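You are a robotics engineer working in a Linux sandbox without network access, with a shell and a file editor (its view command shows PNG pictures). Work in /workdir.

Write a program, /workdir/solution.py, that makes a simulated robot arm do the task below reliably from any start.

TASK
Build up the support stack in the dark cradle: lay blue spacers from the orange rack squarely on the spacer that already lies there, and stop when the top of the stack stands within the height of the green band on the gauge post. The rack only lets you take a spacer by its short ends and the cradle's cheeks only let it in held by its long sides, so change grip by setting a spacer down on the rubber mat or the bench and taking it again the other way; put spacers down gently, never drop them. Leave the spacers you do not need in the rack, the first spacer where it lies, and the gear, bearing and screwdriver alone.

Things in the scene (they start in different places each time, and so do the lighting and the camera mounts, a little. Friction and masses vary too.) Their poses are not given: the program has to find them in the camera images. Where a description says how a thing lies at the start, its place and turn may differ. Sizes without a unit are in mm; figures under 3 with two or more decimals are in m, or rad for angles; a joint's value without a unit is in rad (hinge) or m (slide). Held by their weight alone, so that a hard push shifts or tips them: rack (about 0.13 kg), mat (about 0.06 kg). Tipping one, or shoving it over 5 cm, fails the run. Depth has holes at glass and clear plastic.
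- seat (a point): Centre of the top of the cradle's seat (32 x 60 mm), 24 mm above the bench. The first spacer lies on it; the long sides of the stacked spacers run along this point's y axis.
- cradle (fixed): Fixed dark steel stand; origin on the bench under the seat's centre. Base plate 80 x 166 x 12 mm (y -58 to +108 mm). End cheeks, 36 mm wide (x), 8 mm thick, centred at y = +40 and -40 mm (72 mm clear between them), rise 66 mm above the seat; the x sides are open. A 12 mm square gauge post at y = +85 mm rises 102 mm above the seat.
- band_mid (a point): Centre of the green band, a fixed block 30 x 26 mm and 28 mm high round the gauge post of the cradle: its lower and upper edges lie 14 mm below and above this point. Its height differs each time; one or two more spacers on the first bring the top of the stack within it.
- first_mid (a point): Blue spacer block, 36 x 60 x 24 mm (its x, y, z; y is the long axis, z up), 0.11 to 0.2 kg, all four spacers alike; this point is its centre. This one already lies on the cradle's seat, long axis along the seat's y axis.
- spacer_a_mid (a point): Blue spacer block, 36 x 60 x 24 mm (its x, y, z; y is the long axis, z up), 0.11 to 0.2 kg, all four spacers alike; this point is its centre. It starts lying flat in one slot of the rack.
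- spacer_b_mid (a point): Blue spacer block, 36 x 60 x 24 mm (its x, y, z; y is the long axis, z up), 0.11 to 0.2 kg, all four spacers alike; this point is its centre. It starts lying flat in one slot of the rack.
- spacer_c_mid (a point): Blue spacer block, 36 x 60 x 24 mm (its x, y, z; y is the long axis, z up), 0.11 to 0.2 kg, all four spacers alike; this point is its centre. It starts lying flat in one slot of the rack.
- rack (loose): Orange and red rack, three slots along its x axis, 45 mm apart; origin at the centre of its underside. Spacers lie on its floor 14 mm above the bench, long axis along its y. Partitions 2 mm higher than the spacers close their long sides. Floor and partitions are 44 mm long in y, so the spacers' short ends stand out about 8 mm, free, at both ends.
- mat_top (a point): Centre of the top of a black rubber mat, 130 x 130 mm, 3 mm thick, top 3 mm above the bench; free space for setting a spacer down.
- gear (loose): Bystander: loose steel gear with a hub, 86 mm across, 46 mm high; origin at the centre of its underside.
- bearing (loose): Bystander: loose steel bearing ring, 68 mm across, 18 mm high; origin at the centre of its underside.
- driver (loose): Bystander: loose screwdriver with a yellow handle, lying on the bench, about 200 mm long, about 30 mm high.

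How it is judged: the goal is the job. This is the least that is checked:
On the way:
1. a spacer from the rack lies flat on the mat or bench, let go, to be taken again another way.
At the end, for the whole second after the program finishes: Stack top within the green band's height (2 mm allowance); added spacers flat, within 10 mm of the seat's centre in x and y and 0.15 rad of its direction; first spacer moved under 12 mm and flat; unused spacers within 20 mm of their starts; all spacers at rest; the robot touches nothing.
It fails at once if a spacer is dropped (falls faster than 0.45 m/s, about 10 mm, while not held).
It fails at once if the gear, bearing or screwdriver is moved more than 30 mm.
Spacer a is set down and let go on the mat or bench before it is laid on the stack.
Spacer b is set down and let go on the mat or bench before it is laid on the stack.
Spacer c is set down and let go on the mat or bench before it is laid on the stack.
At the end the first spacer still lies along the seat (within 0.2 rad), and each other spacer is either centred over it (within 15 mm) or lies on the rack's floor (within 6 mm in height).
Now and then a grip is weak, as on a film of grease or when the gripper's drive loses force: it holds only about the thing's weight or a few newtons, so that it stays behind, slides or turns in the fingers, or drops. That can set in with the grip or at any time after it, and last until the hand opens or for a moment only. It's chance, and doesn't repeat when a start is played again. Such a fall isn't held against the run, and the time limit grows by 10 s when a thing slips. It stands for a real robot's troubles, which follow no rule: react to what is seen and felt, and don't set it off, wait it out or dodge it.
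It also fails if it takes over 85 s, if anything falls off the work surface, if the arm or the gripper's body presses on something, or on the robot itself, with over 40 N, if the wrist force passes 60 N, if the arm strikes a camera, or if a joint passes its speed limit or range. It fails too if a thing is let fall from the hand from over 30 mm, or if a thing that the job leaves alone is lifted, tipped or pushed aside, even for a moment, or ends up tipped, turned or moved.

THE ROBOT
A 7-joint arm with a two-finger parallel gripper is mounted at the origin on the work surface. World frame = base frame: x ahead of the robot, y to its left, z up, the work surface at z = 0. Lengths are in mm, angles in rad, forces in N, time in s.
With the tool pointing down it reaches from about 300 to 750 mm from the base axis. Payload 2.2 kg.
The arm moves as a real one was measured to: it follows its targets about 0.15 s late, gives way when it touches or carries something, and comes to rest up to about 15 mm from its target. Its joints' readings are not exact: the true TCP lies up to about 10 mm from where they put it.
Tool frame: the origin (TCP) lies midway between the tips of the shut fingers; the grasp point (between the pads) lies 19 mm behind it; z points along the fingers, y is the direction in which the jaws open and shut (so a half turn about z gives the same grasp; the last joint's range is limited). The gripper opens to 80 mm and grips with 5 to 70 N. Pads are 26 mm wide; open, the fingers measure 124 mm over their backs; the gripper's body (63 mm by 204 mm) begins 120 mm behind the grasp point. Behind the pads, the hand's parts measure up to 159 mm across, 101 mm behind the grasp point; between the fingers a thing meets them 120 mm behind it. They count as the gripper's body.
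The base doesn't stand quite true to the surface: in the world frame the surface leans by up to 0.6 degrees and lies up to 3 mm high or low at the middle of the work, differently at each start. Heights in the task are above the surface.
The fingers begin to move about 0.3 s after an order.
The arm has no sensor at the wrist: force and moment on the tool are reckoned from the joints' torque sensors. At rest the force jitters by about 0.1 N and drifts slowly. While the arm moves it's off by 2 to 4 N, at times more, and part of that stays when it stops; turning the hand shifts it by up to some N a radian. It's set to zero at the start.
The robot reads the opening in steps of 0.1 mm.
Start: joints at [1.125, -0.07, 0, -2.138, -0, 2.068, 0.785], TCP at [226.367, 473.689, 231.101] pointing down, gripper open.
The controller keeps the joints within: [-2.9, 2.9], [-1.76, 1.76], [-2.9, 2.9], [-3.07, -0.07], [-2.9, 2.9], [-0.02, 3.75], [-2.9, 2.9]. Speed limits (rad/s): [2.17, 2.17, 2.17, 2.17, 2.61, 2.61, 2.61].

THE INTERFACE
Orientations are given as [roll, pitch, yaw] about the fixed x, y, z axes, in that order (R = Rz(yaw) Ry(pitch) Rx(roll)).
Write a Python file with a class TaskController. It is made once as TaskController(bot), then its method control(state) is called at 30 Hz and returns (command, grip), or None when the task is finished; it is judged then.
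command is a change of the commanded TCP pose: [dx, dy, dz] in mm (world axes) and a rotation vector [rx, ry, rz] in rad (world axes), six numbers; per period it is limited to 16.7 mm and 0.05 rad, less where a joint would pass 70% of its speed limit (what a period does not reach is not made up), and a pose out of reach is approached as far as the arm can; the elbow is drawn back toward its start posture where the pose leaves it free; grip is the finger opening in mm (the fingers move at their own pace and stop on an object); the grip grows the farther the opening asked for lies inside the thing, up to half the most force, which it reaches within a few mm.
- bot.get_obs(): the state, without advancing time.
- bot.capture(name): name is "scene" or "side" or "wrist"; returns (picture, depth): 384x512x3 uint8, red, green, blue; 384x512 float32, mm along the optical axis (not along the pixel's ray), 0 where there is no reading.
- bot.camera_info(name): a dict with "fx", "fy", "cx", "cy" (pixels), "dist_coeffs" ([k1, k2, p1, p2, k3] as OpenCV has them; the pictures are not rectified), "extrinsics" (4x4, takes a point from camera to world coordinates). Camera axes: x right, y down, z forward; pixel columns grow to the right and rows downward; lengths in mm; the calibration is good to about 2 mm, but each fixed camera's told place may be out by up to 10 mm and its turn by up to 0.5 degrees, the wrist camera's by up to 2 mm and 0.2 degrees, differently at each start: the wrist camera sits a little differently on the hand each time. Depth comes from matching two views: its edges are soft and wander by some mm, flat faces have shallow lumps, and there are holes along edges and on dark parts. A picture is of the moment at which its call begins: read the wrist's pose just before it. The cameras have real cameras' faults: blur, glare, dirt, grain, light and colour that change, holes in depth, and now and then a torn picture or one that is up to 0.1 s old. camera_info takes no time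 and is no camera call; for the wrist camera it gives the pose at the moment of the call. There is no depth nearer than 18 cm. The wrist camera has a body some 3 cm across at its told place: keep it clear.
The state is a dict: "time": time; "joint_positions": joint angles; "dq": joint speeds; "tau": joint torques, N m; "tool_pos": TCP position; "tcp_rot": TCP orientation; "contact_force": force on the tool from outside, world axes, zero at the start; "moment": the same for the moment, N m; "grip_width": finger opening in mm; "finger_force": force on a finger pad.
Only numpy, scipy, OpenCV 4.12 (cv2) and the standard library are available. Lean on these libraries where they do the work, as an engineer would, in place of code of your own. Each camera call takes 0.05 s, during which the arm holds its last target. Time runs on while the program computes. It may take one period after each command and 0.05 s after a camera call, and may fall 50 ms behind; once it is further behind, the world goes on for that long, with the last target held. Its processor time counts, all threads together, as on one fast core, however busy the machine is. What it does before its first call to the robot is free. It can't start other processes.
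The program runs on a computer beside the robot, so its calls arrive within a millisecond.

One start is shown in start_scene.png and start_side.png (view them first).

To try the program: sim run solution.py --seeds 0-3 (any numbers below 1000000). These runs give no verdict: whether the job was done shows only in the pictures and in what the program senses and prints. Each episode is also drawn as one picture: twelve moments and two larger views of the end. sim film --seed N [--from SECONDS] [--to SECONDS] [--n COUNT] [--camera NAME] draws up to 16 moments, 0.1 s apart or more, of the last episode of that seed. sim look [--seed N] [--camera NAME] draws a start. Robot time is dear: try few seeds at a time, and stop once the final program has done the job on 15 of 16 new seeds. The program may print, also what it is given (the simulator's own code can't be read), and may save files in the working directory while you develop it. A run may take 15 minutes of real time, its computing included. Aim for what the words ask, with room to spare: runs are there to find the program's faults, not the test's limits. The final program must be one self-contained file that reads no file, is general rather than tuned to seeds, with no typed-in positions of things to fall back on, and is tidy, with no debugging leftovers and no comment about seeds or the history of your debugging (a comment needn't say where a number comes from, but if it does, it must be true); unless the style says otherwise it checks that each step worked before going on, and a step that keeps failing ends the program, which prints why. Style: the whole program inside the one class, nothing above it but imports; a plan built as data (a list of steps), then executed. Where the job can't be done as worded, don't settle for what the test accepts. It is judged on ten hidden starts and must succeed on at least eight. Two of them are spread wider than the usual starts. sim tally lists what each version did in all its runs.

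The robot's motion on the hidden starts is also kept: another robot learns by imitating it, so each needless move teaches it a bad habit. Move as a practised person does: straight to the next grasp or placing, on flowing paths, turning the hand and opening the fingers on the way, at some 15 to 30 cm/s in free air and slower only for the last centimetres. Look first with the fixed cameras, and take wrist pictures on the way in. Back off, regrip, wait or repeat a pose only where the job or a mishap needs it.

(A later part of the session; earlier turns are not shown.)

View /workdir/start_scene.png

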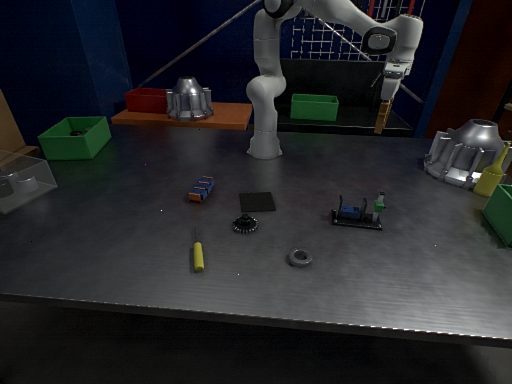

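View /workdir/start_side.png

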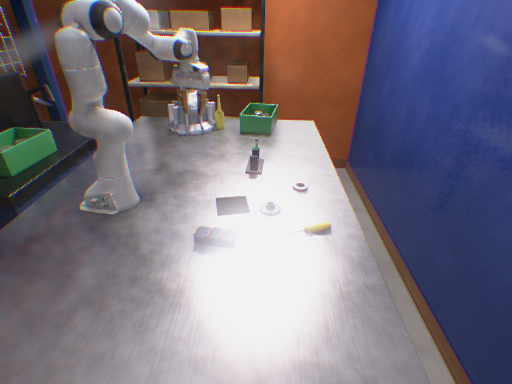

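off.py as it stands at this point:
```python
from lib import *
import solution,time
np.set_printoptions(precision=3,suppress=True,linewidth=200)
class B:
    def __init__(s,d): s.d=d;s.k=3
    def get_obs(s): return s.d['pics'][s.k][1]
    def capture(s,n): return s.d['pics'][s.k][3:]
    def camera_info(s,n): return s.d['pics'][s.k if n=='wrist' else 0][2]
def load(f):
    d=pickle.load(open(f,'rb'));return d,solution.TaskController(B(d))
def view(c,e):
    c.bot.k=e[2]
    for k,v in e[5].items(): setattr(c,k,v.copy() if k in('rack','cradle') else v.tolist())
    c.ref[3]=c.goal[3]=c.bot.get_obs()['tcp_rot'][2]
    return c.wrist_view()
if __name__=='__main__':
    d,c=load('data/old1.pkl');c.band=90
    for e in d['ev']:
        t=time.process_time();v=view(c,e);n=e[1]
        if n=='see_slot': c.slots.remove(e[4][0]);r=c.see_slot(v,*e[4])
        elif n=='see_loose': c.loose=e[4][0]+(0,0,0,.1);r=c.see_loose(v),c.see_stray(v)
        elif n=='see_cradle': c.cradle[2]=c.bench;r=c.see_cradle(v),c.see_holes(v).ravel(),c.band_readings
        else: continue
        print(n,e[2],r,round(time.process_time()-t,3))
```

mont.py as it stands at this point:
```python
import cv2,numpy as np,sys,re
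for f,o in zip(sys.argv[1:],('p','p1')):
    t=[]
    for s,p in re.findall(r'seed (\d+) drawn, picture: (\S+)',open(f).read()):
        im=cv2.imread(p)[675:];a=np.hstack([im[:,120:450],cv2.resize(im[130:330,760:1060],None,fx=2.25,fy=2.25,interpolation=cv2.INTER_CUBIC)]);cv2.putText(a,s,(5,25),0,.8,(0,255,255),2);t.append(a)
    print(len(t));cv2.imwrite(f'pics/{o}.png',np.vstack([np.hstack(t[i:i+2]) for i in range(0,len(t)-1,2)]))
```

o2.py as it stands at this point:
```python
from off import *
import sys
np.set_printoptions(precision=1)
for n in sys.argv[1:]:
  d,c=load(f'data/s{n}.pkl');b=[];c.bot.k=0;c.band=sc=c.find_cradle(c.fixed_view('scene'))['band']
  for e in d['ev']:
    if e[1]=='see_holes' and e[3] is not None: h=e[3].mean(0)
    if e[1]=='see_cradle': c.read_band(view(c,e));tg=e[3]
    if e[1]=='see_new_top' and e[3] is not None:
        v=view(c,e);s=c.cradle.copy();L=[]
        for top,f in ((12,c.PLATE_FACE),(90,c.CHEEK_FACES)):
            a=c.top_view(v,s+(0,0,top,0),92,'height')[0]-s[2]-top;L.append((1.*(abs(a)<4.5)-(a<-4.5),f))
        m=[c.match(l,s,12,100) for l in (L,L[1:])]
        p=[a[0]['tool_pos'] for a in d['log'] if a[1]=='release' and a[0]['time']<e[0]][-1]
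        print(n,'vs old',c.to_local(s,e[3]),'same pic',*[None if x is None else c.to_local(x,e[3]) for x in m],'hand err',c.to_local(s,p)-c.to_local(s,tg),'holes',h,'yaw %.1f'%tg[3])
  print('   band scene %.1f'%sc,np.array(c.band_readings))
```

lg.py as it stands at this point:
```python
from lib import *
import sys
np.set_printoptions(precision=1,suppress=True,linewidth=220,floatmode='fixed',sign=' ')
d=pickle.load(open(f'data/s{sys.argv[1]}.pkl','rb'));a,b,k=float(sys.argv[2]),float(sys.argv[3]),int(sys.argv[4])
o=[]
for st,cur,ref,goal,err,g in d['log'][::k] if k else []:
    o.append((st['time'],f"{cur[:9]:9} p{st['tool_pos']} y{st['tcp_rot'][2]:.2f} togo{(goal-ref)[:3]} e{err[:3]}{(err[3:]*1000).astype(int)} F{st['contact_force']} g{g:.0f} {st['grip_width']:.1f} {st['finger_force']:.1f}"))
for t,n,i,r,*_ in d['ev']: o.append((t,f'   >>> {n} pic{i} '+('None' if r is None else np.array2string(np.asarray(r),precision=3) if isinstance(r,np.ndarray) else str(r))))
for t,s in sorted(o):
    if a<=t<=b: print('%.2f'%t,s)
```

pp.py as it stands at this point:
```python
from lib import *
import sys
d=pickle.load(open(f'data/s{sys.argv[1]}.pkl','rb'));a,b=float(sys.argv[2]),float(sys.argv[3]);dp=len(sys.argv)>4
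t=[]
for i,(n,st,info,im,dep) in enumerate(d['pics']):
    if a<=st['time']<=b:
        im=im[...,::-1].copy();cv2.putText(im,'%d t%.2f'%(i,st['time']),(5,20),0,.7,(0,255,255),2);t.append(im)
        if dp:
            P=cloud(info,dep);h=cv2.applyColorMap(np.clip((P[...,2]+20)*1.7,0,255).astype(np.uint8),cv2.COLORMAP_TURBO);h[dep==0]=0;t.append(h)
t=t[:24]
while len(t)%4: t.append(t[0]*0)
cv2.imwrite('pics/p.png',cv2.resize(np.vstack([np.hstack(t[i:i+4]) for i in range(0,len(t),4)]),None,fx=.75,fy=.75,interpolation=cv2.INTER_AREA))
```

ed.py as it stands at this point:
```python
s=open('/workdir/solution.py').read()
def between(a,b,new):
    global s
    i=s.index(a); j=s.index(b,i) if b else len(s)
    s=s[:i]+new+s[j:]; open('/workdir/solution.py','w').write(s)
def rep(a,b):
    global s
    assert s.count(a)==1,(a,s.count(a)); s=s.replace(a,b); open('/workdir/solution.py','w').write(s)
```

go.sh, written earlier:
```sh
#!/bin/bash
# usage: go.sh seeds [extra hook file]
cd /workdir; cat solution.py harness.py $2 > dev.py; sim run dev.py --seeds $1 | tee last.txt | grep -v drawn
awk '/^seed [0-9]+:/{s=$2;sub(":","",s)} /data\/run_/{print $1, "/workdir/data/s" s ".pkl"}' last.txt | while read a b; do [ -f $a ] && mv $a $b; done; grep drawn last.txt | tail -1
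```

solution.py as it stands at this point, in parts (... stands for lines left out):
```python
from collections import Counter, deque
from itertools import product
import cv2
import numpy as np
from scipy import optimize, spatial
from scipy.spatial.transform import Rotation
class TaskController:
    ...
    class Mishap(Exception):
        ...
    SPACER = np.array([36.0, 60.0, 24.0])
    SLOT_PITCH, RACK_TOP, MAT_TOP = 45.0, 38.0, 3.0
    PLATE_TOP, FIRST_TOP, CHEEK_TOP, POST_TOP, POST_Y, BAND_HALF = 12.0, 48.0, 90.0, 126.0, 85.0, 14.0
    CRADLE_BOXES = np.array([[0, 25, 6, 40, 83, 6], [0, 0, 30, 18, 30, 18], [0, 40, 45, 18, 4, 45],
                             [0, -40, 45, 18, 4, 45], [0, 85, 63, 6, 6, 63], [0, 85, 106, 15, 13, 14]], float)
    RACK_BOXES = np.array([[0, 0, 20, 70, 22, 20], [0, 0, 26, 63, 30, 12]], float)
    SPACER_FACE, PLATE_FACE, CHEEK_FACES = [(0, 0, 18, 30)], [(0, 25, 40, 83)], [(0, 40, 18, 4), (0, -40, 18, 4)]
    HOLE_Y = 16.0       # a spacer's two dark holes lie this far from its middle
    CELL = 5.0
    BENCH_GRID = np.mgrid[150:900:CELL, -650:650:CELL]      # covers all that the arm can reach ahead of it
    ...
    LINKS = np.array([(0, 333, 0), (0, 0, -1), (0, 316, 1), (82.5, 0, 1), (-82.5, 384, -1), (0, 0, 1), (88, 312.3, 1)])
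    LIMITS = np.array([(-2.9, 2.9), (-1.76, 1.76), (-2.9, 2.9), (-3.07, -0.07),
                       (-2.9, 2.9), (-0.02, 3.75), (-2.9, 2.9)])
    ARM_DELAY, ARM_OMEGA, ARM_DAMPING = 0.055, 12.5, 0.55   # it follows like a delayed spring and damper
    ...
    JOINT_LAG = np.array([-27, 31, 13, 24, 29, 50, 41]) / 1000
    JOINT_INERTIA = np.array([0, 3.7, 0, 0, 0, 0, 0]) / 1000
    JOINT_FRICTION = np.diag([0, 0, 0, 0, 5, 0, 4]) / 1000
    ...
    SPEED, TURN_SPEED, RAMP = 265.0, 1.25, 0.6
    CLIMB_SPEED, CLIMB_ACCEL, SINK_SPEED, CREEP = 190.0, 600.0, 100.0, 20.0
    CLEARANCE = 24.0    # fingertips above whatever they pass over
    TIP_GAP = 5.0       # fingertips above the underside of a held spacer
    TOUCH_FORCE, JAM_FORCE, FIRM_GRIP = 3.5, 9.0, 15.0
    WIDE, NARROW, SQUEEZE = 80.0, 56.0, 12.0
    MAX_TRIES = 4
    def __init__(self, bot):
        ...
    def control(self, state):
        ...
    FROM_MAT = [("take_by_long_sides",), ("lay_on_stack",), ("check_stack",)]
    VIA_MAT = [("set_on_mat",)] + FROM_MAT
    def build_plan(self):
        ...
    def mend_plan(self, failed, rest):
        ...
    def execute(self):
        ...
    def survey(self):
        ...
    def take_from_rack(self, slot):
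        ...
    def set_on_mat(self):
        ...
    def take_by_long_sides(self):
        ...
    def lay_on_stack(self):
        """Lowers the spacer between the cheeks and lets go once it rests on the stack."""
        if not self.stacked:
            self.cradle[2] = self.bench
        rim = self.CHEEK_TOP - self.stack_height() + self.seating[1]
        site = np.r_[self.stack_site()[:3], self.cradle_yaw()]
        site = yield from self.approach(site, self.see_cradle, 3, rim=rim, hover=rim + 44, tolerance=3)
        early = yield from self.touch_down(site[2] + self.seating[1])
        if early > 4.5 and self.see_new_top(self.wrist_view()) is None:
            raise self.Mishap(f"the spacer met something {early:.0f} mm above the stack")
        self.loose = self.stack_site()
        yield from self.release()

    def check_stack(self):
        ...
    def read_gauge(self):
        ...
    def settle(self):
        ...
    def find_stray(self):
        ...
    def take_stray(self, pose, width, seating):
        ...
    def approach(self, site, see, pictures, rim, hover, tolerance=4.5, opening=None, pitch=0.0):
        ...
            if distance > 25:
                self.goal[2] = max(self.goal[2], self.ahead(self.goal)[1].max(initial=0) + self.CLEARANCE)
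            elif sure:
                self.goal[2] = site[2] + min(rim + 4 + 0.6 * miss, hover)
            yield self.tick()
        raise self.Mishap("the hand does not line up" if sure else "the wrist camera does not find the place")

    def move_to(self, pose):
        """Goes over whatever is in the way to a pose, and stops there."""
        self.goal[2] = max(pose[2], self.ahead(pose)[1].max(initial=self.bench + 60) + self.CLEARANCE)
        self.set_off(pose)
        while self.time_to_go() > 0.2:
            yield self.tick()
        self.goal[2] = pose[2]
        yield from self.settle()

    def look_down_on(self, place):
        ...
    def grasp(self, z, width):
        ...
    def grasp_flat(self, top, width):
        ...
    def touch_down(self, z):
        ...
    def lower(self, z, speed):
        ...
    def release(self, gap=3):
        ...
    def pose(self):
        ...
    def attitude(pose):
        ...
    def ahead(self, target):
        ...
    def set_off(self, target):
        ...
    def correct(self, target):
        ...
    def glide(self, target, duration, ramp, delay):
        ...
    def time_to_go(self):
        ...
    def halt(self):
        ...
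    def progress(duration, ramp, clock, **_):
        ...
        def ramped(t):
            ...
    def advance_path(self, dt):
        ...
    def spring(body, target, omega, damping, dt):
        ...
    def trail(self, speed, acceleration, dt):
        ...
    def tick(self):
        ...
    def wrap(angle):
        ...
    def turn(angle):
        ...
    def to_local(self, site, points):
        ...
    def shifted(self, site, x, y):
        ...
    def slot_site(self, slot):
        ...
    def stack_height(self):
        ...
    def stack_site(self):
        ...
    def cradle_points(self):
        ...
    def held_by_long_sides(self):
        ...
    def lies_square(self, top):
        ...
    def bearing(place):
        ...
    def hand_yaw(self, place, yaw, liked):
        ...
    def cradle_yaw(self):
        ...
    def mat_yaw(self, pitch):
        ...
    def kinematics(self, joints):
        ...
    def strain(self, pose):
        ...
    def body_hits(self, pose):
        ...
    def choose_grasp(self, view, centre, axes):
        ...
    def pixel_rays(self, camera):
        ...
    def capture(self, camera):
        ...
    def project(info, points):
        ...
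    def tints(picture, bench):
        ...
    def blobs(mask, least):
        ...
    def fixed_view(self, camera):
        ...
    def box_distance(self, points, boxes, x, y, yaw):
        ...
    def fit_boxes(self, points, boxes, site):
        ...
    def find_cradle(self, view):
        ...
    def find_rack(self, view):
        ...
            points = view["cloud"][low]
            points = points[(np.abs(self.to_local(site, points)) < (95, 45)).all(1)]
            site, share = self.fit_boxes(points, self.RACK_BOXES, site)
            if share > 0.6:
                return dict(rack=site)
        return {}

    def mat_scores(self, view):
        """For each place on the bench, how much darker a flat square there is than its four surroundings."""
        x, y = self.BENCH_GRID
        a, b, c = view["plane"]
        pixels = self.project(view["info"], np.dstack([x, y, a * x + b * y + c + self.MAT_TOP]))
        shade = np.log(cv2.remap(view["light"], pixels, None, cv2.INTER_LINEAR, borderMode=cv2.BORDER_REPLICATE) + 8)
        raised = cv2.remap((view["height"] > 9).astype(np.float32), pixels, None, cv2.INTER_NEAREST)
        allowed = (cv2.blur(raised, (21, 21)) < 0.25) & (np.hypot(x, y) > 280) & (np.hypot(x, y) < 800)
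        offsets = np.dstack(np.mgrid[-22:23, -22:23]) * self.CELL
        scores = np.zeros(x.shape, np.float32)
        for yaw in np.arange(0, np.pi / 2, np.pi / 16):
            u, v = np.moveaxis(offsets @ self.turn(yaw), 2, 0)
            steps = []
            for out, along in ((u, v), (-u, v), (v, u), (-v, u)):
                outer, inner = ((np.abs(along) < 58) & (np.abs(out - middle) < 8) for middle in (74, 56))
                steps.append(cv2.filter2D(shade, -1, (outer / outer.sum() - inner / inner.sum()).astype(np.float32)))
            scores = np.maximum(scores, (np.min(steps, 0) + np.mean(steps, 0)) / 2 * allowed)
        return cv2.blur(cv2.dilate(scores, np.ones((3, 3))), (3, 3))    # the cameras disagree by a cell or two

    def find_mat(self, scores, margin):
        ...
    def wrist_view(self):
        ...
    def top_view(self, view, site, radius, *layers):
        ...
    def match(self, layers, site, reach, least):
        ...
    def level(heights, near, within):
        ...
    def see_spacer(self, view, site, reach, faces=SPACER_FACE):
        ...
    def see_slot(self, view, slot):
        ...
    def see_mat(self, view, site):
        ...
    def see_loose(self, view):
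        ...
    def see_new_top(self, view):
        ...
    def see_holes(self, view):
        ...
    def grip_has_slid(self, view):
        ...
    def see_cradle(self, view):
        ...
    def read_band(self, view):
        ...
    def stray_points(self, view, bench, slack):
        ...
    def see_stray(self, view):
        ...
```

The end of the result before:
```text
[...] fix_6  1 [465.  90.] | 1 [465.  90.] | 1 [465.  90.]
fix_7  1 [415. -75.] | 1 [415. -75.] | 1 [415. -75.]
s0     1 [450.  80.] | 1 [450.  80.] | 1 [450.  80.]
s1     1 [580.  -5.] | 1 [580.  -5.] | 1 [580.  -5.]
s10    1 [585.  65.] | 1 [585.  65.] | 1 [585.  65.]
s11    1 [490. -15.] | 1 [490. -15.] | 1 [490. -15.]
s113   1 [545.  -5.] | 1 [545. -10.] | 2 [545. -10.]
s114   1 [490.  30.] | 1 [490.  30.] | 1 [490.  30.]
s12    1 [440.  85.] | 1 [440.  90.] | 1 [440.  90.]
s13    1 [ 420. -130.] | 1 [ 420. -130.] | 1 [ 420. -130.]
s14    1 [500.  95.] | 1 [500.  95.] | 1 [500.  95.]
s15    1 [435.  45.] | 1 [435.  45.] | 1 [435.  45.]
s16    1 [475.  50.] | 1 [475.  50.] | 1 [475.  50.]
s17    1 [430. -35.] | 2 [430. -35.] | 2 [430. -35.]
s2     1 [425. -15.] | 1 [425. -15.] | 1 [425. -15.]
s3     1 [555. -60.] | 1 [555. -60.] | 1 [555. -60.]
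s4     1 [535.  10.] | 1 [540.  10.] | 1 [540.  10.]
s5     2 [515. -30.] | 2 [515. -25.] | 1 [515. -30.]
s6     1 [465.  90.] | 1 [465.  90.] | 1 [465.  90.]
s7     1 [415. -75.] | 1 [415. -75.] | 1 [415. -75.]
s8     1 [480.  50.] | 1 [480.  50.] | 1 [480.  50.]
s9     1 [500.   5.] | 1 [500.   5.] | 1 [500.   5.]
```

```bash
cd /workdir && cat > rk.py <<'E'
from off import *
import sys
np.set_printoptions(precision=1)
for n in sys.argv[1:]:
  d,c=load(f'data/s{n}.pkl');L=d['log']
  ev=[e for e in d['ev'] if e[1]=='see_slot' and e[3] is not None]
  r0=None
  for i in range(1,len(L)):
    if L[i][1]=='set_on_mat' and L[i-1][1]!='set_on_mat':
        e=[e for e in ev if e[0]<L[i][0]['time']][-1];s=e[3];rk=e[5]['rack'];r0=rk if r0 is None else r0
        P=np.array([a[0]['tool_pos'] for a in L[i-25:i+30]]);F=np.array([a[0]['contact_force'] for a in L[i-25:i+30]])
        k=25+np.argmax(P[25:,2]>P[25,2]+26);j=25+np.argmax(P[25:,2]>P[25,2]+10)
        print(n,'rack',c.to_local(r0,rk),'pre',c.to_local(s,P[12]),'shut',c.to_local(s,P[25]),'up10',c.to_local(s,P[j]),'up26',c.to_local(s,P[k]),'radial dir',c.to_local(np.r_[0,0,0,s[3]],s/np.linalg.norm(s[:2])),'F',F[k]-F[12])
E
python3 rk.py 2 10 11 12 13 14 15 16 17 114
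```

```text
2 rack [0. 0.] pre [-0.7 -1.6] shut [ 1.4 -2.2] up10 [-2.3 -4.8] up26 [-2.  -2.8] radial dir [-0.5 -0.8] F [ 1.4  0.5 -1.4]
2 rack [0. 0.] pre [-24.6 262.5] shut [-25.7 262.9] up10 [-30.6 261. ] up26 [-24.9 259.3] radial dir [-0.5 -0.8] F [ 0.1 -0.4 -2.1]
10 rack [0. 0.] pre [-0.8 -0.4] shut [ 1.6 -1.8] up10 [-3.1 -1.6] up26 [-2.7 -0.2] radial dir [-0.9 -0.4] F [-0.   0.9 -3.6]
11 rack [0. 0.] pre [-2.7 -3.3] shut [-1.6 -1.2] up10 [-2.8 -3.2] up26 [-3.4 -4.6] radial dir [-0.6 -0.8] F [ 0.2  0.2 -1.5]
11 rack [ 0.3 -1.2] pre [-2.8 -2.8] shut [-1.5 -0.6] up10 [-4.9 -3.9] up26 [-4.9 -3.8] radial dir [-0.6 -0.8] F [-0.1  0.9 -1.2]
11 rack [ 0.8 -4.3] pre [-2.6 -4.5] shut [-1.1 -1.6] up10 [-2.7 -4.9] up26 [-3.1 -5.2] radial dir [-0.6 -0.8] F [ 0.5 -0.9 -2. ]
12 rack [0. 0.] pre [-1.1  0.8] shut [-2.8 -1. ] up10 [-4.8  2.4] up26 [-2.8  0.8] radial dir [-0.9  0.3] F [ 1.  -2.  -1.8]
12 rack [-0.3 -3.5] pre [-2.7  1. ] shut [-2.6 -1.2] up10 [-4.3  1.1] up26 [-2.5  0.4] radial dir [-1.   0.3] F [ 0.5 -0.5 -2. ]
13 rack [0. 0.] pre [-2.9  0.5] shut [-3.2 -1.8] up10 [-4.4  1.4] up26 [-1.9  0.5] radial dir [-1.   0.1] F [ 0.7 -0.8 -3.1]
13 rack [ 0.1 -0.5] pre [-3.  -0.3] shut [-2. -2.] up10 [-5.   1.1] up26 [-3.4  1. ] radial dir [-1.   0.1] F [ 2.1 -1.1 -4.1]
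14 rack [0. 0.] pre [-2.6  2.1] shut [-0.8  1.7] up10 [-2.4  4. ] up26 [-1.9  3.5] radial dir [-0.6  0.8] F [ 0.4 -1.3 -5. ]
15 rack [0. 0.] pre [-1.8  0.3] shut [ 0.6 -1.4] up10 [-3.6 -2.8] up26 [-3.  -2.4] radial dir [-1.  -0.2] F [-1.   2.  -1.7]
15 rack [-4.1 -9.8] pre [-3.7 -0.3] shut [-1.6 -0.7] up10 [-4.7 -1.5] up26 [-3.5 -1.1] radial dir [-1.  -0.2] F [ 0.3  0.8 -1.2]
16 rack [0. 0.] pre [-1.8  1.4] shut [-2.6 -0.2] up10 [-3.1  3.4] up26 [-2.4  2.7] radial dir [-0.7  0.7] F [ 0.8  0.3 -2.6]
16 rack [-0.  1.] pre [0.2 0.3] shut [-1.2 -0.9] up10 [-3.8  2.5] up26 [-2.4  0.1] radial dir [-0.7  0.7] F [-0.8  0.2 -1.8]
17 rack [0. 0.] pre [-2.  -0.6] shut [ 0.  -1.8] up10 [-4.1 -2.9] up26 [-3.4 -2.2] radial dir [-0.9 -0.3] F [ 1.   0.1 -2.1]
17 rack [-2.8 -0.4] pre [-4.4  0.1] shut [-1.6 -0.6] up10 [-4.7 -2.4] up26 [-3.9 -2. ] radial dir [-0.9 -0.3] F [ 1.3 -0.1 -1.1]
114 rack [0. 0.] pre [-1.   0.9] shut [-3.8  0.5] up10 [-3.2  3.6] up26 [-2.   2.2] radial dir [-0.8  0.7] F [ 0.2 -0.8 -0.4]
```

```bash
cd /workdir && sim run solution.py --seeds 113-114 | tee r0.txt; python3 mont.py r0.txt
```

View /workdir/pics/p.png

```text
seed 113: ran (36.89 s, 0.21 s of it while the program computed)
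  peaks (forces smoothed over 0.04 s; joint_speed as a share of its limit): {'wrist_N': 14.79, 'joint_speed': 0.49}
  printed:
    Spacer 1 lies 1.4 mm and 0.01 rad off the seat.
    25.7 s, lay_on_stack: the spacer met something 14 mm above the stack
    Spacer 2 lies 0.8 mm and 0.00 rad off the seat.
    Done: 2 added, stack top at 96 mm, band from 76 to 104 mm.
seed 114: ran (16.09 s, 0.21 s of it while the program computed)
  peaks (forces smoothed over 0.04 s; joint_speed as a share of its limit): {'wrist_N': 6.84, 'joint_speed': 0.48}
  printed:
    Spacer 1 lies 0.2 mm and 0.02 rad off the seat.
    Done: 1 added, stack top at 72 mm, band from 53 to 81 mm.
seed 113 drawn, picture: /workdir/pics/film_60_113.png
seed 114 drawn, picture: /workdir/pics/film_60_114.png
2 run
2
```

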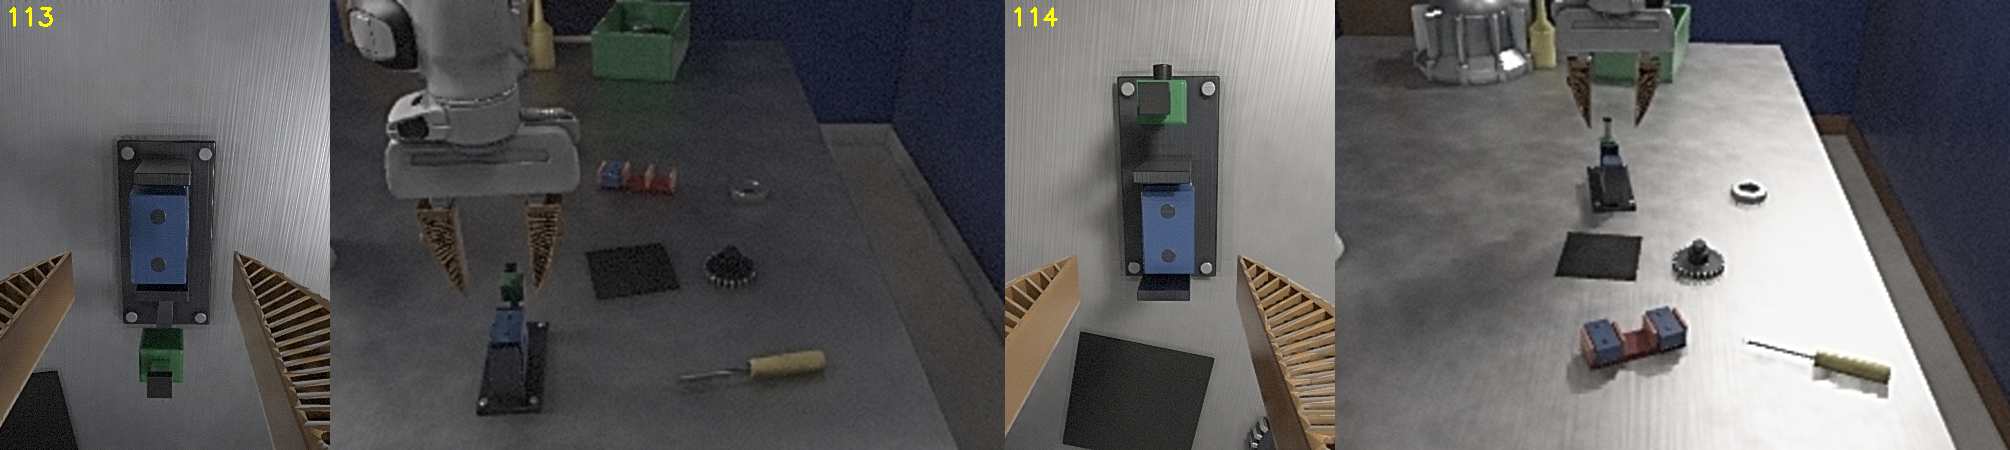

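```bash
cd /workdir && sim film --seed 113 --from 22.5 --to 26 --n 12 --camera wrist; cp data/s113.pkl data/old113.pkl; ./go.sh 113; python3 - <<'E'
from off import *
d,c=load('data/s113.pkl')
for e in d['ev']: print('%.2f'%e[0],e[1],e[2],None if e[3] is None else np.ravel(e[3]))
E
python3 o2.py 113
```

```text
picture: /workdir/pics/part_4_113.png
seed 113: ran (37.54 s, 0.29 s of it while the program computed)
  peaks (forces smoothed over 0.04 s; joint_speed as a share of its limit): {'wrist_N': 11.52, 'joint_speed': 0.49}
  printed:
    Spacer 1 lies 2.1 mm and 0.00 rad off the seat.
    26.3 s, lay_on_stack: the spacer met something 15 mm above the stack
    Spacer 2 lies 0.8 mm and 0.00 rad off the seat.
    Done: 2 added, stack top at 96 mm, band from 76 to 104 mm.
    /workdir/data/run_200093.pkl band [89.49 89.63 89.59] t 36.1 td -0.2 | td -2.5 | top None | top [ 0.  -2.1] z-0.9 a-0.000 | td -0.8 | td 14.8 | top None | td -0.5 | td -1.3 | top [-0.8 -0.2] z-0.6 a0.003
1 run
seed 113 drawn, picture: /workdir/pics/film_61_113.png
2.17 see_slot 3 [607.706 253.568  49.71    2.949]
2.38 see_slot 4 [607.933 253.167  48.974   2.952]
5.37 see_mat 5 [545.     -5.     12.67   -0.026]
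8.38 see_loose 6 [543.772  -8.082  35.443   1.46 ]
8.60 see_loose 7 [543.441  -7.403  35.695   1.552]
8.82 see_loose 8 [542.91   -7.939  35.694   1.548]
10.07 see_holes 9 [ 14.87   -0.122 -16.533  -0.014]
11.15 see_holes 10 [ 14.776  -0.067 -16.251  -0.118]
11.15 see_cradle 10 [ 415.874 -266.746   57.352   -1.507]
11.37 see_holes 11 [ 14.793   0.179 -16.427  -0.255]
11.37 see_cradle 11 [ 414.94  -267.819   57.162   -1.507]
11.58 see_holes 12 [ 14.923   0.2   -16.326  -0.192]
11.58 see_cradle 12 [ 414.991 -268.812   56.894   -1.507]
14.00 see_new_top 13 None
14.15 see_new_top 14 [ 415.03  -270.076   80.038    0.063]
16.43 see_slot 15 [565.84  263.597  47.899   2.958]
16.65 see_slot 16 [565.57  265.322  47.753   2.944]
19.53 see_mat 17 [545.     -5.     12.646  -0.067]
22.55 see_loose 18 [541.496  -6.669  35.807   1.503]
22.77 see_loose 19 [541.238  -6.833  35.852   1.503]
23.82 see_holes 20 [ 14.413   0.042 -17.21   -0.144]
24.90 see_holes 21 [ 14.178   0.113 -16.914  -0.183]
24.90 see_cradle 21 [ 415.938 -268.189   81.114   -1.507]
25.12 see_holes 22 [ 14.045   0.036 -17.306  -0.292]
25.12 see_cradle 22 [ 414.988 -268.701   80.901   -1.507]
25.33 see_holes 23 [ 14.192   0.184 -17.282  -0.239]
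25.33 see_cradle 23 [ 415.051 -269.707   80.554   -1.507]
26.28 see_new_top 24 None
27.97 see_mat 25 [545.     -5.     12.067  -1.507]
29.95 see_loose 26 [544.042  -4.756  35.691   1.643]
30.17 see_loose 27 [544.543  -5.185  35.769   1.643]
31.42 see_holes 28 [ 13.937  -0.347 -17.235  -0.366]
32.50 see_holes 29 [ 14.03   -0.046 -17.265  -0.438]
32.50 see_cradle 29 [ 416.269 -268.274   81.234   -1.507]
32.72 see_holes 30 [ 13.896  -0.066 -17.204  -0.295]
32.72 see_cradle 30 [ 415.351 -269.311   80.984   -1.507]
32.93 see_holes 31 [ 14.058  -0.068 -17.271  -0.376]
32.93 see_cradle 31 [ 415.409 -270.267   80.566   -1.507]
35.78 see_new_top 32 [ 414.174 -268.885  103.924    0.066]
113 vs old [ 0.  -2.1] same pic [ 0.4 -2.1] None hand err [0.2 0.2] holes [-0.7  0. ] yaw -1.5
113 vs old [-0.8 -0.2] same pic [-0.7 -1.2] None hand err [-0.8  0.9] holes [-1.6 -0.2] yaw -1.5
   band scene 90.2 [89.5 89.6 89.6]
```

```bash
cd /workdir && cat > ce.py <<'E'
from off import *
import sys
np.set_printoptions(precision=1)
for n in sys.argv[1:]:
  d,c=load(f'data/s{n}.pkl');L=d['log']
  ev=[e for e in d['ev'] if e[1]=='see_cradle' and e[3] is not None]
  for i in range(1,len(L)):
    if L[i][1]=='touch_down' and L[i-1][1]=='lay_on_stack':
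        E=[e for e in ev if e[0]<L[i][0]['time']];s=E[-1][3];st=int(E[-1][5]['stacked'])
        j=i
        while j<len(L) and L[j][1]=='touch_down': j+=1
        P=np.array([a[0]['tool_pos'] for a in L[i-8:j]]);h=P[:,2]-s[2]-5-(42-24*st);l=c.to_local(s,P)
        print(n,st,'along @rim+10,+4,0,-5,-15:',np.array([np.interp(-k,-np.minimum.accumulate(h),l[:,0]) for k in(10,4,0,-5,-15)]),'side',np.array([np.interp(-k,-np.minimum.accumulate(h),l[:,1]) for k in(4,-15)]),'sight',np.array([c.to_local(s,e[3])[0] for e in E[-3:-1]]),'rad',c.to_local(np.r_[0,0,0,s[3]],s/np.linalg.norm(s[:2])))
E
python3 ce.py 113 114 2 10 11 12 13 14 15 16 17; python3 o2.py 114 2 10 11 12 13 14 15 16 17 | grep -v band; python3 lg.py 113 24.8 26.3 2; python3 pp.py 113 24.8 26.4
```

View /workdir/pics/p.png

```text
113 0 along @rim+10,+4,0,-5,-15: [3.8 4.2 4.3 4.3 3.1] side [2.4 2.7] sight [-2. -1.] rad [0.6 0.8]
113 1 along @rim+10,+4,0,-5,-15: [4.1 4.6 4.8 5.  4.8] side [2.8 5. ] sight [-1.5 -1. ] rad [0.6 0.8]
113 1 along @rim+10,+4,0,-5,-15: [ 4.6 -0.4 -2.3 -3.4 -1.7] side [-0.8 -1.7] sight [-1.9 -1. ] rad [0.6 0.8]
114 0 along @rim+10,+4,0,-5,-15: [ 1.2  1.   0.7  0.3 -0.4] side [-1.4 -0.1] sight [-1.7 -1. ] rad [ 0.3 -1. ]
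2 0 along @rim+10,+4,0,-5,-15: [-0.8  0.7  1.   1.1  0.7] side [3.  1.8] sight [-0.8 -0. ] rad [0. 1.]
10 0 along @rim+10,+4,0,-5,-15: [-0.6 -0.3 -0.2 -0.3 -0.8] side [4.4 4. ] sight [-2.3 -1.2] rad [0.2 1. ]
11 0 along @rim+10,+4,0,-5,-15: [-0.3 -0.5 -0.5 -0.4 -0.1] side [-2.2 -1.8] sight [-0.2] rad [-0.3 -1. ]
11 1 along @rim+10,+4,0,-5,-15: [-0.3 -0.3 -0.2  0.1  1.4] side [-2. -2.] sight [0.1 0.3] rad [-0.3 -1. ]
12 0 along @rim+10,+4,0,-5,-15: [-3.5 -4.1 -3.4 -2.   1. ] side [ 2.3 -0.9] sight [-1.4 -1. ] rad [ 0.8 -0.6]
12 1 along @rim+10,+4,0,-5,-15: [-3.  -3.6 -3.1 -1.4  2.1] side [ 2.2 -1.9] sight [-0.8 -0.7] rad [ 0.8 -0.6]
13 0 along @rim+10,+4,0,-5,-15: [-2.8 -1.8  1.1  1.1  0.8] side [ 1.1 -1.6] sight [-1.2 -0.4] rad [ 0.5 -0.8]
13 1 along @rim+10,+4,0,-5,-15: [-3.1  0.3  1.   1.3  0.8] side [-1.4 -2.5] sight [-1.2 -1. ] rad [ 0.5 -0.8]
14 0 along @rim+10,+4,0,-5,-15: [3.1 2.9 0.7 0.4 0.3] side [0.2 0.3] sight [-0.7 -0.7] rad [ 0.1 -1. ]
15 0 along @rim+10,+4,0,-5,-15: [-0.3  0.6  0.9  1.1  0.7] side [2.5 1.8] sight [-2. -1.] rad [0.1 1. ]
15 1 along @rim+10,+4,0,-5,-15: [-0.3  0.5  0.8  0.9 -0.9] side [2.8 0.8] sight [-2. -1.] rad [0.1 1. ]
16 0 along @rim+10,+4,0,-5,-15: [0.4 0.5 0.6 0.7 0.5] side [-0.2 -1.6] sight [-1.1 -0.5] rad [ 0.4 -0.9]
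16 1 along @rim+10,+4,0,-5,-15: [0.9 0.8 0.9 0.9 0.7] side [-0.5 -0.9] sight [0.1 0.1] rad [ 0.4 -0.9]
17 0 along @rim+10,+4,0,-5,-15: [0.2 0.6 1.1 1.3 1. ] side [2.5 3.6] sight [-2. -1.] rad [0.5 0.9]
17 1 along @rim+10,+4,0,-5,-15: [1.2 1.2 1.3 1.3 0.7] side [2.4 4.1] sight [-0.8  7.1] rad [0.5 0.9]
24.85 lay_on_st p[ 466.4 -152.3  147.0] y-1.56 togo[-25.4 -54.8  -0.0] e[ -7.3 -22.2   6.6][ 4  0  0] F[-1.7 -1.8 -0.8] g24 33.4 35.0
24.90    >>> see_cradle pic21 [ 415.938 -268.189   81.114   -1.507]
24.90    >>> see_holes pic21 [[ 14.178   0.113]
 [-16.914  -0.183]]
24.97 lay_on_st p[ 455.1 -179.8  153.0] y-1.55 togo[-18.3 -40.1  -0.0] e[ -8.4 -22.3   5.1][ 5  0 -2] F[-3.1 -3.4  0.6] g24 33.4 35.0
25.03 lay_on_st p[ 449.4 -192.6  153.8] y-1.54 togo[-12.3 -27.2  -0.0] e[ -9.8 -24.4   4.8][ 7  0 -3] F[-1.1 -1.6 -1.3] g24 33.4 35.0
25.12    >>> see_cradle pic22 [ 414.988 -268.701   80.901   -1.507]
25.12    >>> see_holes pic22 [[ 14.045   0.036]
 [-17.306  -0.292]]
25.15 lay_on_st p[ 436.9 -219.4  153.7] y-1.53 togo[ -5.5 -11.1  -9.3] e[ -7.9 -20.2   4.2][ 6  0 -3] F[-1.9 -3.4  0.0] g24 33.4 35.0
25.22 lay_on_st p[ 429.9 -232.7  153.6] y-1.52 togo[-2.7 -5.2 -4.1] e[ -5.6 -16.9   1.9][ 7  0 -3] F[-0.5 -2.8 -0.3] g24 33.4 35.0
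25.28 lay_on_st p[ 424.0 -243.1  153.5] y-1.52 togo[ -0.2  -1.1 -23.4] e[ -1.3 -11.7  -4.1][ 7 -2 -3] F[-2.9 -3.3 -0.1] g24 33.4 35.0
25.33    >>> see_cradle pic23 [ 415.051 -269.707   80.554   -1.507]
25.33    >>> see_holes pic23 [[ 14.192   0.184]
 [-17.282  -0.239]]
25.40 lay_on_st p[ 416.1 -256.0  151.8] y-1.52 togo[ -0.0  -0.0 -19.3] e[ 0.8 -9.2 -8.2][ 7 -2  0] F[-2.5 -4.8 -0.6] g24 33.4 35.0
25.47 lay_on_st p[ 415.0 -260.1  149.9] y-1.52 togo[  0.0   0.0 -13.1] e[  0.9  -7.4 -13.1][ 7  0  0] F[-2.8 -3.1  0.5] g24 33.4 35.0
25.53 lay_on_st p[ 415.9 -264.2  144.8] y-1.51 togo[ 0.0  0.0 -8.5] e[ -0.5  -4.4 -15.5][ 6  4 -1] F[-2.6 -2.9  0.7] g24 33.4 35.0
25.60 touch_dow p[ 417.1 -268.2  136.5] y-1.51 togo[  0.0   0.0 -39.6] e[ -1.8  -1.0 -14.2][  6  10   0] F[-2.8 -2.4  0.3] g24 33.4 35.0
25.67 touch_dow p[ 417.9 -271.3  126.5] y-1.51 togo[  0.0   0.0 -32.9] e[ -2.7   1.8 -11.1][  6  12   3] F[-1.4 -1.7  0.8] g24 33.4 35.0
25.73 touch_dow p[ 418.1 -273.2  116.7] y-1.51 togo[  0.0   0.0 -26.8] e[-3.0  3.6 -8.0][  5  12   7] F[-2.2 -3.2  0.0] g24 33.4 35.0
25.80 touch_dow p[ 418.2 -274.1  108.0] y-1.51 togo[  0.0   0.0 -22.0] e[-3.1  4.5 -5.4][  5   9  10] F[-2.5 -2.0  0.0] g24 33.4 35.0
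25.87 touch_dow p[ 418.3 -274.4  100.8] y-1.51 togo[  0.0   0.0 -18.8] e[-3.3  4.7 -3.5][  4   6  12] F[-1.9 -3.9 -1.1] g24 33.4 35.0
25.93 touch_dow p[ 419.7 -274.4   97.7] y-1.51 togo[  0.0   0.0 -24.3] e[-4.7  4.7 -3.4][ 3  5  9] F[-4.2 -1.0 12.9] g24 33.4 35.0
26.00 touch_dow p[ 421.1 -274.8   98.6] y-1.51 togo[  0.0   0.0 -23.0] e[-6.1  5.1 -4.4][ 3  5  4] F[-2.7 -2.3  7.1] g24 33.4 35.0
26.07 touch_dow p[ 421.3 -275.0   99.3] y-1.51 togo[  0.0   0.0 -21.6] e[-6.3  5.3 -5.4][ 3  5  1] F[-2.2 -2.9  2.5] g24 33.4 35.0
26.13 touch_dow p[ 420.5 -274.5   98.7] y-1.51 togo[  0.0   0.0 -20.3] e[-5.4  4.8 -5.6][ 2  2  1] F[-0.9 -3.3  6.4] g24 33.4 35.0
26.20 touch_dow p[ 420.4 -274.2   97.9] y-1.51 togo[  0.0   0.0 -19.0] e[-5.3  4.5 -5.9][ 1  2  0] F[-1.8 -3.2 11.4] g24 33.4 35.0
26.28    >>> see_new_top pic24 None
Traceback (most recent call last):
  File "/workdir/o2.py", line 15, in <module>
    print(n,'vs old',c.to_local(s,e[3]),'same pic',*[None if x is None else c.to_local(x,e[3]) for x in m],'hand err',c.to_local(s,p)-c.to_local(s,tg),'holes',h,'yaw %.1f'%tg[3])
                                                                                                                                                               ^
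NameError: name 'h' is not defined
```

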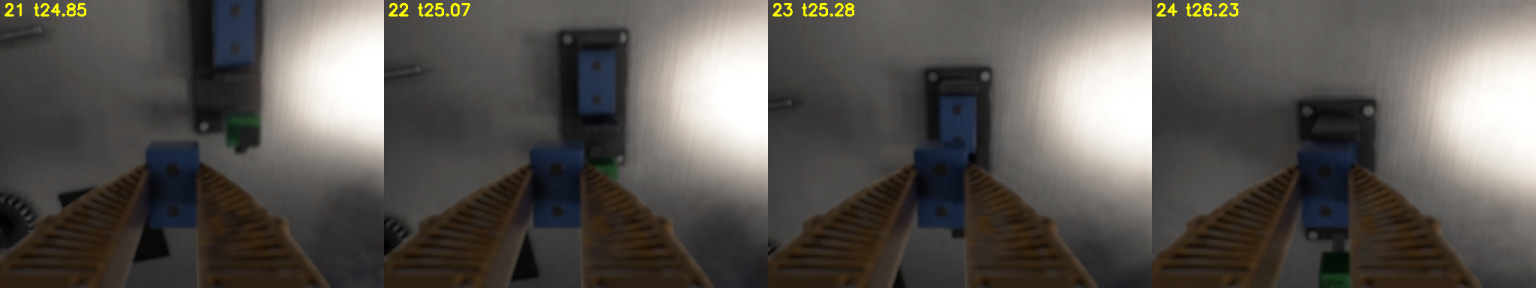

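```bash
cd /workdir && grep -c "def mat_scores" solution.py; grep -c "def thread" solution.py; cat > e.py <<'E'
from ed import *
rep('''hover=rim + 44, tolerance=3)
''','''hover=rim + 44, tolerance=3)
        yield from self.thread(site, site[2] + rim)
''')
rep('''    def move_to(self, pose):''','''    def thread(self, site, rim):
        """Eases down toward the cheeks until the spacer is close over the gap and not drifting off it."""
        self.goal[2] = rim + 4
        for _ in range(90):
            before = self.to_local(site, self.pose())[0]
            yield self.tick()
            miss = self.to_local(site, self.pose())[0]
            if self.pose()[2] < rim + 16 and max(abs(miss), abs(miss + 4 * (miss - before))) < 2.5:
                return
        raise self.Mishap("the spacer does not line up with the gap between the cheeks")

    def move_to(self, pose):''')
E
python3 e.py && ./go.sh 113 && ./go.sh 12 && python3 ce.py 113 12 && python3 lg.py 113 11.4 13.6 2
```

```text
1
0
seed 113: ran (30.26 s, 0.21 s of it while the program computed)
  peaks (forces smoothed over 0.04 s; joint_speed as a share of its limit): {'wrist_N': 6.6, 'joint_speed': 0.49}
  printed:
    Spacer 1 lies 4.1 mm and 0.00 rad off the seat.
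    Spacer 2 lies 0.7 mm and 0.00 rad off the seat.
    Done: 2 added, stack top at 96 mm, band from 76 to 104 mm.
    /workdir/data/run_200093.pkl band [89.53 89.61] t 29.0 td -0.2 | td -1.1 | top None | top None | top [ 2.9 -3. ] z-0.7 a0.003 | td -0.8 | td -1.0 | top [-0.1 -0.7] z-0.6 a0.004
1 run
seed 113 drawn, picture: /workdir/pics/film_62_113.png
seed 12: ran (30.53 s, 0.18 s of it while the program computed)
  peaks (forces smoothed over 0.04 s; joint_speed as a share of its limit): {'wrist_N': 8.56, 'joint_speed': 0.49}
  printed:
    Spacer 1 lies 1.4 mm and 0.01 rad off the seat.
    Spacer 2 lies 1.5 mm and 0.01 rad off the seat.
    Done: 2 added, stack top at 96 mm, band from 73 to 101 mm.
    /workdir/data/run_201637.pkl band [87.38 87.57] t 29.2 td 0.2 | td 0.1 | top [1.2 0.6] z0.1 a0.015 | td 0.5 | td 0.4 | top [1.5 0. ] z0.3 a0.008
1 run
seed 12 drawn, picture: /workdir/pics/film_63_12.png
113 0 along @rim+10,+4,0,-5,-15: [ 3.5  3.5 -0.3 -2.1 -3.6] side [ 2.6 -2.7] sight [-2. -1.] rad [0.6 0.8]
113 1 along @rim+10,+4,0,-5,-15: [ 4.2  4.2 -0.4 -2.4 -1.9] side [ 3.3 -1.5] sight [-1.2 -0.2] rad [0.6 0.8]
12 0 along @rim+10,+4,0,-5,-15: [-0.7  2.   1.7  0.9 -0.3] side [-1.6  0.2] sight [-1.2 -0.4] rad [ 0.8 -0.6]
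12 1 along @rim+10,+4,0,-5,-15: [-0.6  2.   1.8  0.9 -0.5] side [-1.8 -0.2] sight [-0.8 -0.7] rad [ 0.8 -0.6]
11.41 lay_on_st p[ 419.1 -269.6  133.2] y-1.51 togo[ 0.0  0.0 -3.8] e[ -3.0   1.1 -12.6][  3  13   0] F[-1.9 -3.3  0.1] g24 33.9 35.0
11.47 lay_on_st p[ 419.1 -271.4  122.6] y-1.51 togo[ 0.0  0.0 -0.7] e[-3.1  2.7 -7.9][  5  11   5] F[-2.1 -4.5 -0.9] g24 33.9 35.0
11.54 lay_on_st p[ 418.7 -272.4  113.7] y-1.51 togo[ 0.0  0.0 -0.1] e[-2.7  3.6 -3.0][  6   8  10] F[-1.5 -2.9 -0.5] g24 33.9 35.0
11.61 lay_on_st p[ 418.3 -272.8  107.7] y-1.51 togo[ 0.0  0.0 -0.0] e[-2.3  4.0  0.7][  6   4  13] F[-2.5 -2.6 -1.5] g24 33.9 35.0
11.68 lay_on_st p[ 418.2 -272.7  105.2] y-1.51 togo[ 0.0  0.0 -0.0] e[-2.2  3.8  2.0][  5   2  14] F[-1.9 -3.3 -1.1] g24 33.9 35.0
11.74 lay_on_st p[ 418.4 -272.4  105.3] y-1.51 togo[ 0.0  0.0 -0.0] e[-2.4  3.5  1.3][  5   0  12] F[-1.8 -3.6 -0.1] g24 33.9 35.0
11.81 lay_on_st p[ 418.7 -272.3  105.6] y-1.51 togo[ 0.0  0.0 -0.0] e[-2.7  3.4  0.7][  4   0  11] F[-1.6 -3.5 -0.3] g24 33.9 35.0
11.88 lay_on_st p[ 418.9 -272.2  105.8] y-1.51 togo[ 0.0  0.0 -0.0] e[-2.9  3.3  0.4][ 4 -1  9] F[-1.4 -4.2 -0.4] g24 33.9 35.0
11.94 lay_on_st p[ 419.0 -272.1  105.9] y-1.51 togo[ 0.0  0.0 -0.0] e[-3.0  3.2  0.2][ 3 -2  9] F[-1.6 -3.8 -0.6] g24 33.9 35.0
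12.01 lay_on_st p[ 418.9 -271.8  105.8] y-1.51 togo[ 0.0  0.0 -0.0] e[-2.9  2.9  0.3][ 2 -3  8] F[-1.5 -4.1 -0.4] g24 33.9 35.0
12.07 lay_on_st p[ 418.4 -271.3  105.6] y-1.51 togo[ 0.0  0.0 -0.0] e[-2.4  2.3  0.5][ 1 -4  9] F[-1.7 -4.2 -0.2] g24 33.9 35.0
12.14 touch_dow p[ 417.7 -270.5  105.4] y-1.51 togo[  0.0   0.0 -56.4] e[-1.7  1.5  0.5][ 1 -5  9] F[-2.2 -4.4 -0.7] g24 33.9 35.0
12.21 touch_dow p[ 417.0 -269.7  105.3] y-1.51 togo[  0.0   0.0 -52.2] e[-1.0  0.8 -0.7][ 0 -5  8] F[-2.4 -4.3 -0.8] g24 33.9 35.0
12.28 touch_dow p[ 416.4 -269.0  104.9] y-1.51 togo[  0.0   0.0 -45.8] e[-0.4  0.1 -3.3][ 0 -5  6] F[-2.5 -4.1 -0.3] g24 33.9 35.0
12.34 touch_dow p[ 415.7 -268.3  102.9] y-1.51 togo[  0.0   0.0 -39.1] e[ 0.3 -0.6 -6.1][ 0 -5  3] F[-2.0 -4.8 -0.3] g24 33.9 35.0
12.41 touch_dow p[ 414.6 -267.1   99.3] y-1.51 togo[  0.0   0.0 -32.4] e[ 1.4 -1.8 -8.2][ 0 -4  0] F[-1.7 -3.7 -0.1] g24 33.9 35.0
12.47 touch_dow p[ 413.6 -266.0   94.6] y-1.51 togo[  0.0   0.0 -26.4] e[ 2.4 -2.9 -9.7][-1 -3 -4] F[-2.5 -2.8  0.1] g24 33.9 35.0
12.54 touch_dow p[ 413.1 -265.5   89.3] y-1.51 togo[  0.0   0.0 -21.8] e[  2.9  -3.4 -10.3][-1 -1 -7] F[-1.2 -2.5  0.1] g24 33.9 35.0
12.61 touch_dow p[ 413.3 -265.7   83.8] y-1.51 togo[  0.0   0.0 -18.6] e[ 2.7 -3.2 -9.8][ -1   0 -10] F[-1.8 -2.4 -0.3] g24 33.9 35.0
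12.68 touch_dow p[ 413.9 -266.3   78.4] y-1.51 togo[  0.0   0.0 -16.9] e[ 2.1 -2.6 -8.4][ -1   1 -10] F[-0.8 -2.7  1.1] g24 33.9 35.0
12.74 touch_dow p[ 414.5 -267.0   73.5] y-1.51 togo[  0.0   0.0 -15.6] e[ 1.5 -1.9 -6.2][ -1   2 -10] F[-1.7 -2.7  0.6] g24 33.9 35.0
12.81 touch_dow p[ 414.5 -267.3   69.4] y-1.51 togo[  0.0   0.0 -14.3] e[ 1.5 -1.6 -4.1][ 0  3 -8] F[-1.0 -2.5  0.5] g24 33.9 35.0
12.88 touch_dow p[ 414.2 -267.3   66.4] y-1.51 togo[  0.0   0.0 -12.9] e[ 1.8 -1.6 -2.8][ 0  2 -6] F[-1.1 -1.5  0.5] g24 33.9 35.0
12.94 touch_dow p[ 413.9 -267.3   64.3] y-1.51 togo[  0.0   0.0 -11.6] e[ 2.0 -1.6 -2.2][ 0  2 -4] F[-1.4 -1.4 -0.2] g24 33.9 35.0
13.01 touch_dow p[ 413.9 -267.5   62.9] y-1.51 togo[  0.0   0.0 -10.3] e[ 2.1 -1.5 -2.2][ 0  1 -3] F[-1.2 -1.8 -0.4] g24 33.9 35.0
13.07 touch_dow p[ 414.2 -267.7   61.9] y-1.51 togo[ 0.0  0.0 -8.9] e[ 1.8 -1.2 -2.6][ 0  0 -2] F[-1.7 -1.7 -0.5] g24 33.9 35.0
13.14 touch_dow p[ 414.6 -268.0   60.9] y-1.51 togo[ 0.0  0.0 -7.6] e[ 1.4 -0.9 -2.9][ 0  0 -1] F[-1.3 -2.1 -0.6] g24 33.9 35.0
13.21 touch_dow p[ 415.0 -268.3   59.7] y-1.51 togo[ 0.0  0.0 -6.3] e[ 1.0 -0.6 -3.0][ 0  0 -1] F[-1.2 -2.2 -0.8] g24 33.9 35.0
13.28 touch_dow p[ 415.7 -268.6   59.1] y-1.51 togo[ 0.0  0.0 -4.9] e[ 0.2 -0.3 -3.8][ 0  0 -1] F[-1.6 -1.9  1.3] g24 33.8 35.0
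13.34 touch_dow p[ 416.5 -269.0   59.0] y-1.51 togo[ 0.0  0.0 -3.6] e[-0.5  0.1 -5.0][ 0  0 -1] F[-3.0 -1.2  4.5] g24 33.8 35.0
13.41 release   p[ 416.8 -269.2   59.0] y-1.51 togo[ 0.0  0.0  0.0] e[-0.8  0.3 -4.3][ 0  0 -2] F[-2.8 -1.4  4.3] g80 33.8 35.0
13.47 release   p[ 417.1 -269.4   59.1] y-1.51 togo[ 0.0  0.0  0.0] e[-1.1  0.5 -3.3][ 0  0 -3] F[-3.0 -1.7  1.9] g80 33.8 35.0
13.54 release   p[ 417.5 -269.6   59.4] y-1.51 togo[ 0.0  0.0  0.0] e[-1.5  0.7 -2.9][ 0  0 -3] F[-1.9 -2.6 -0.4] g80 33.8 35.0
```

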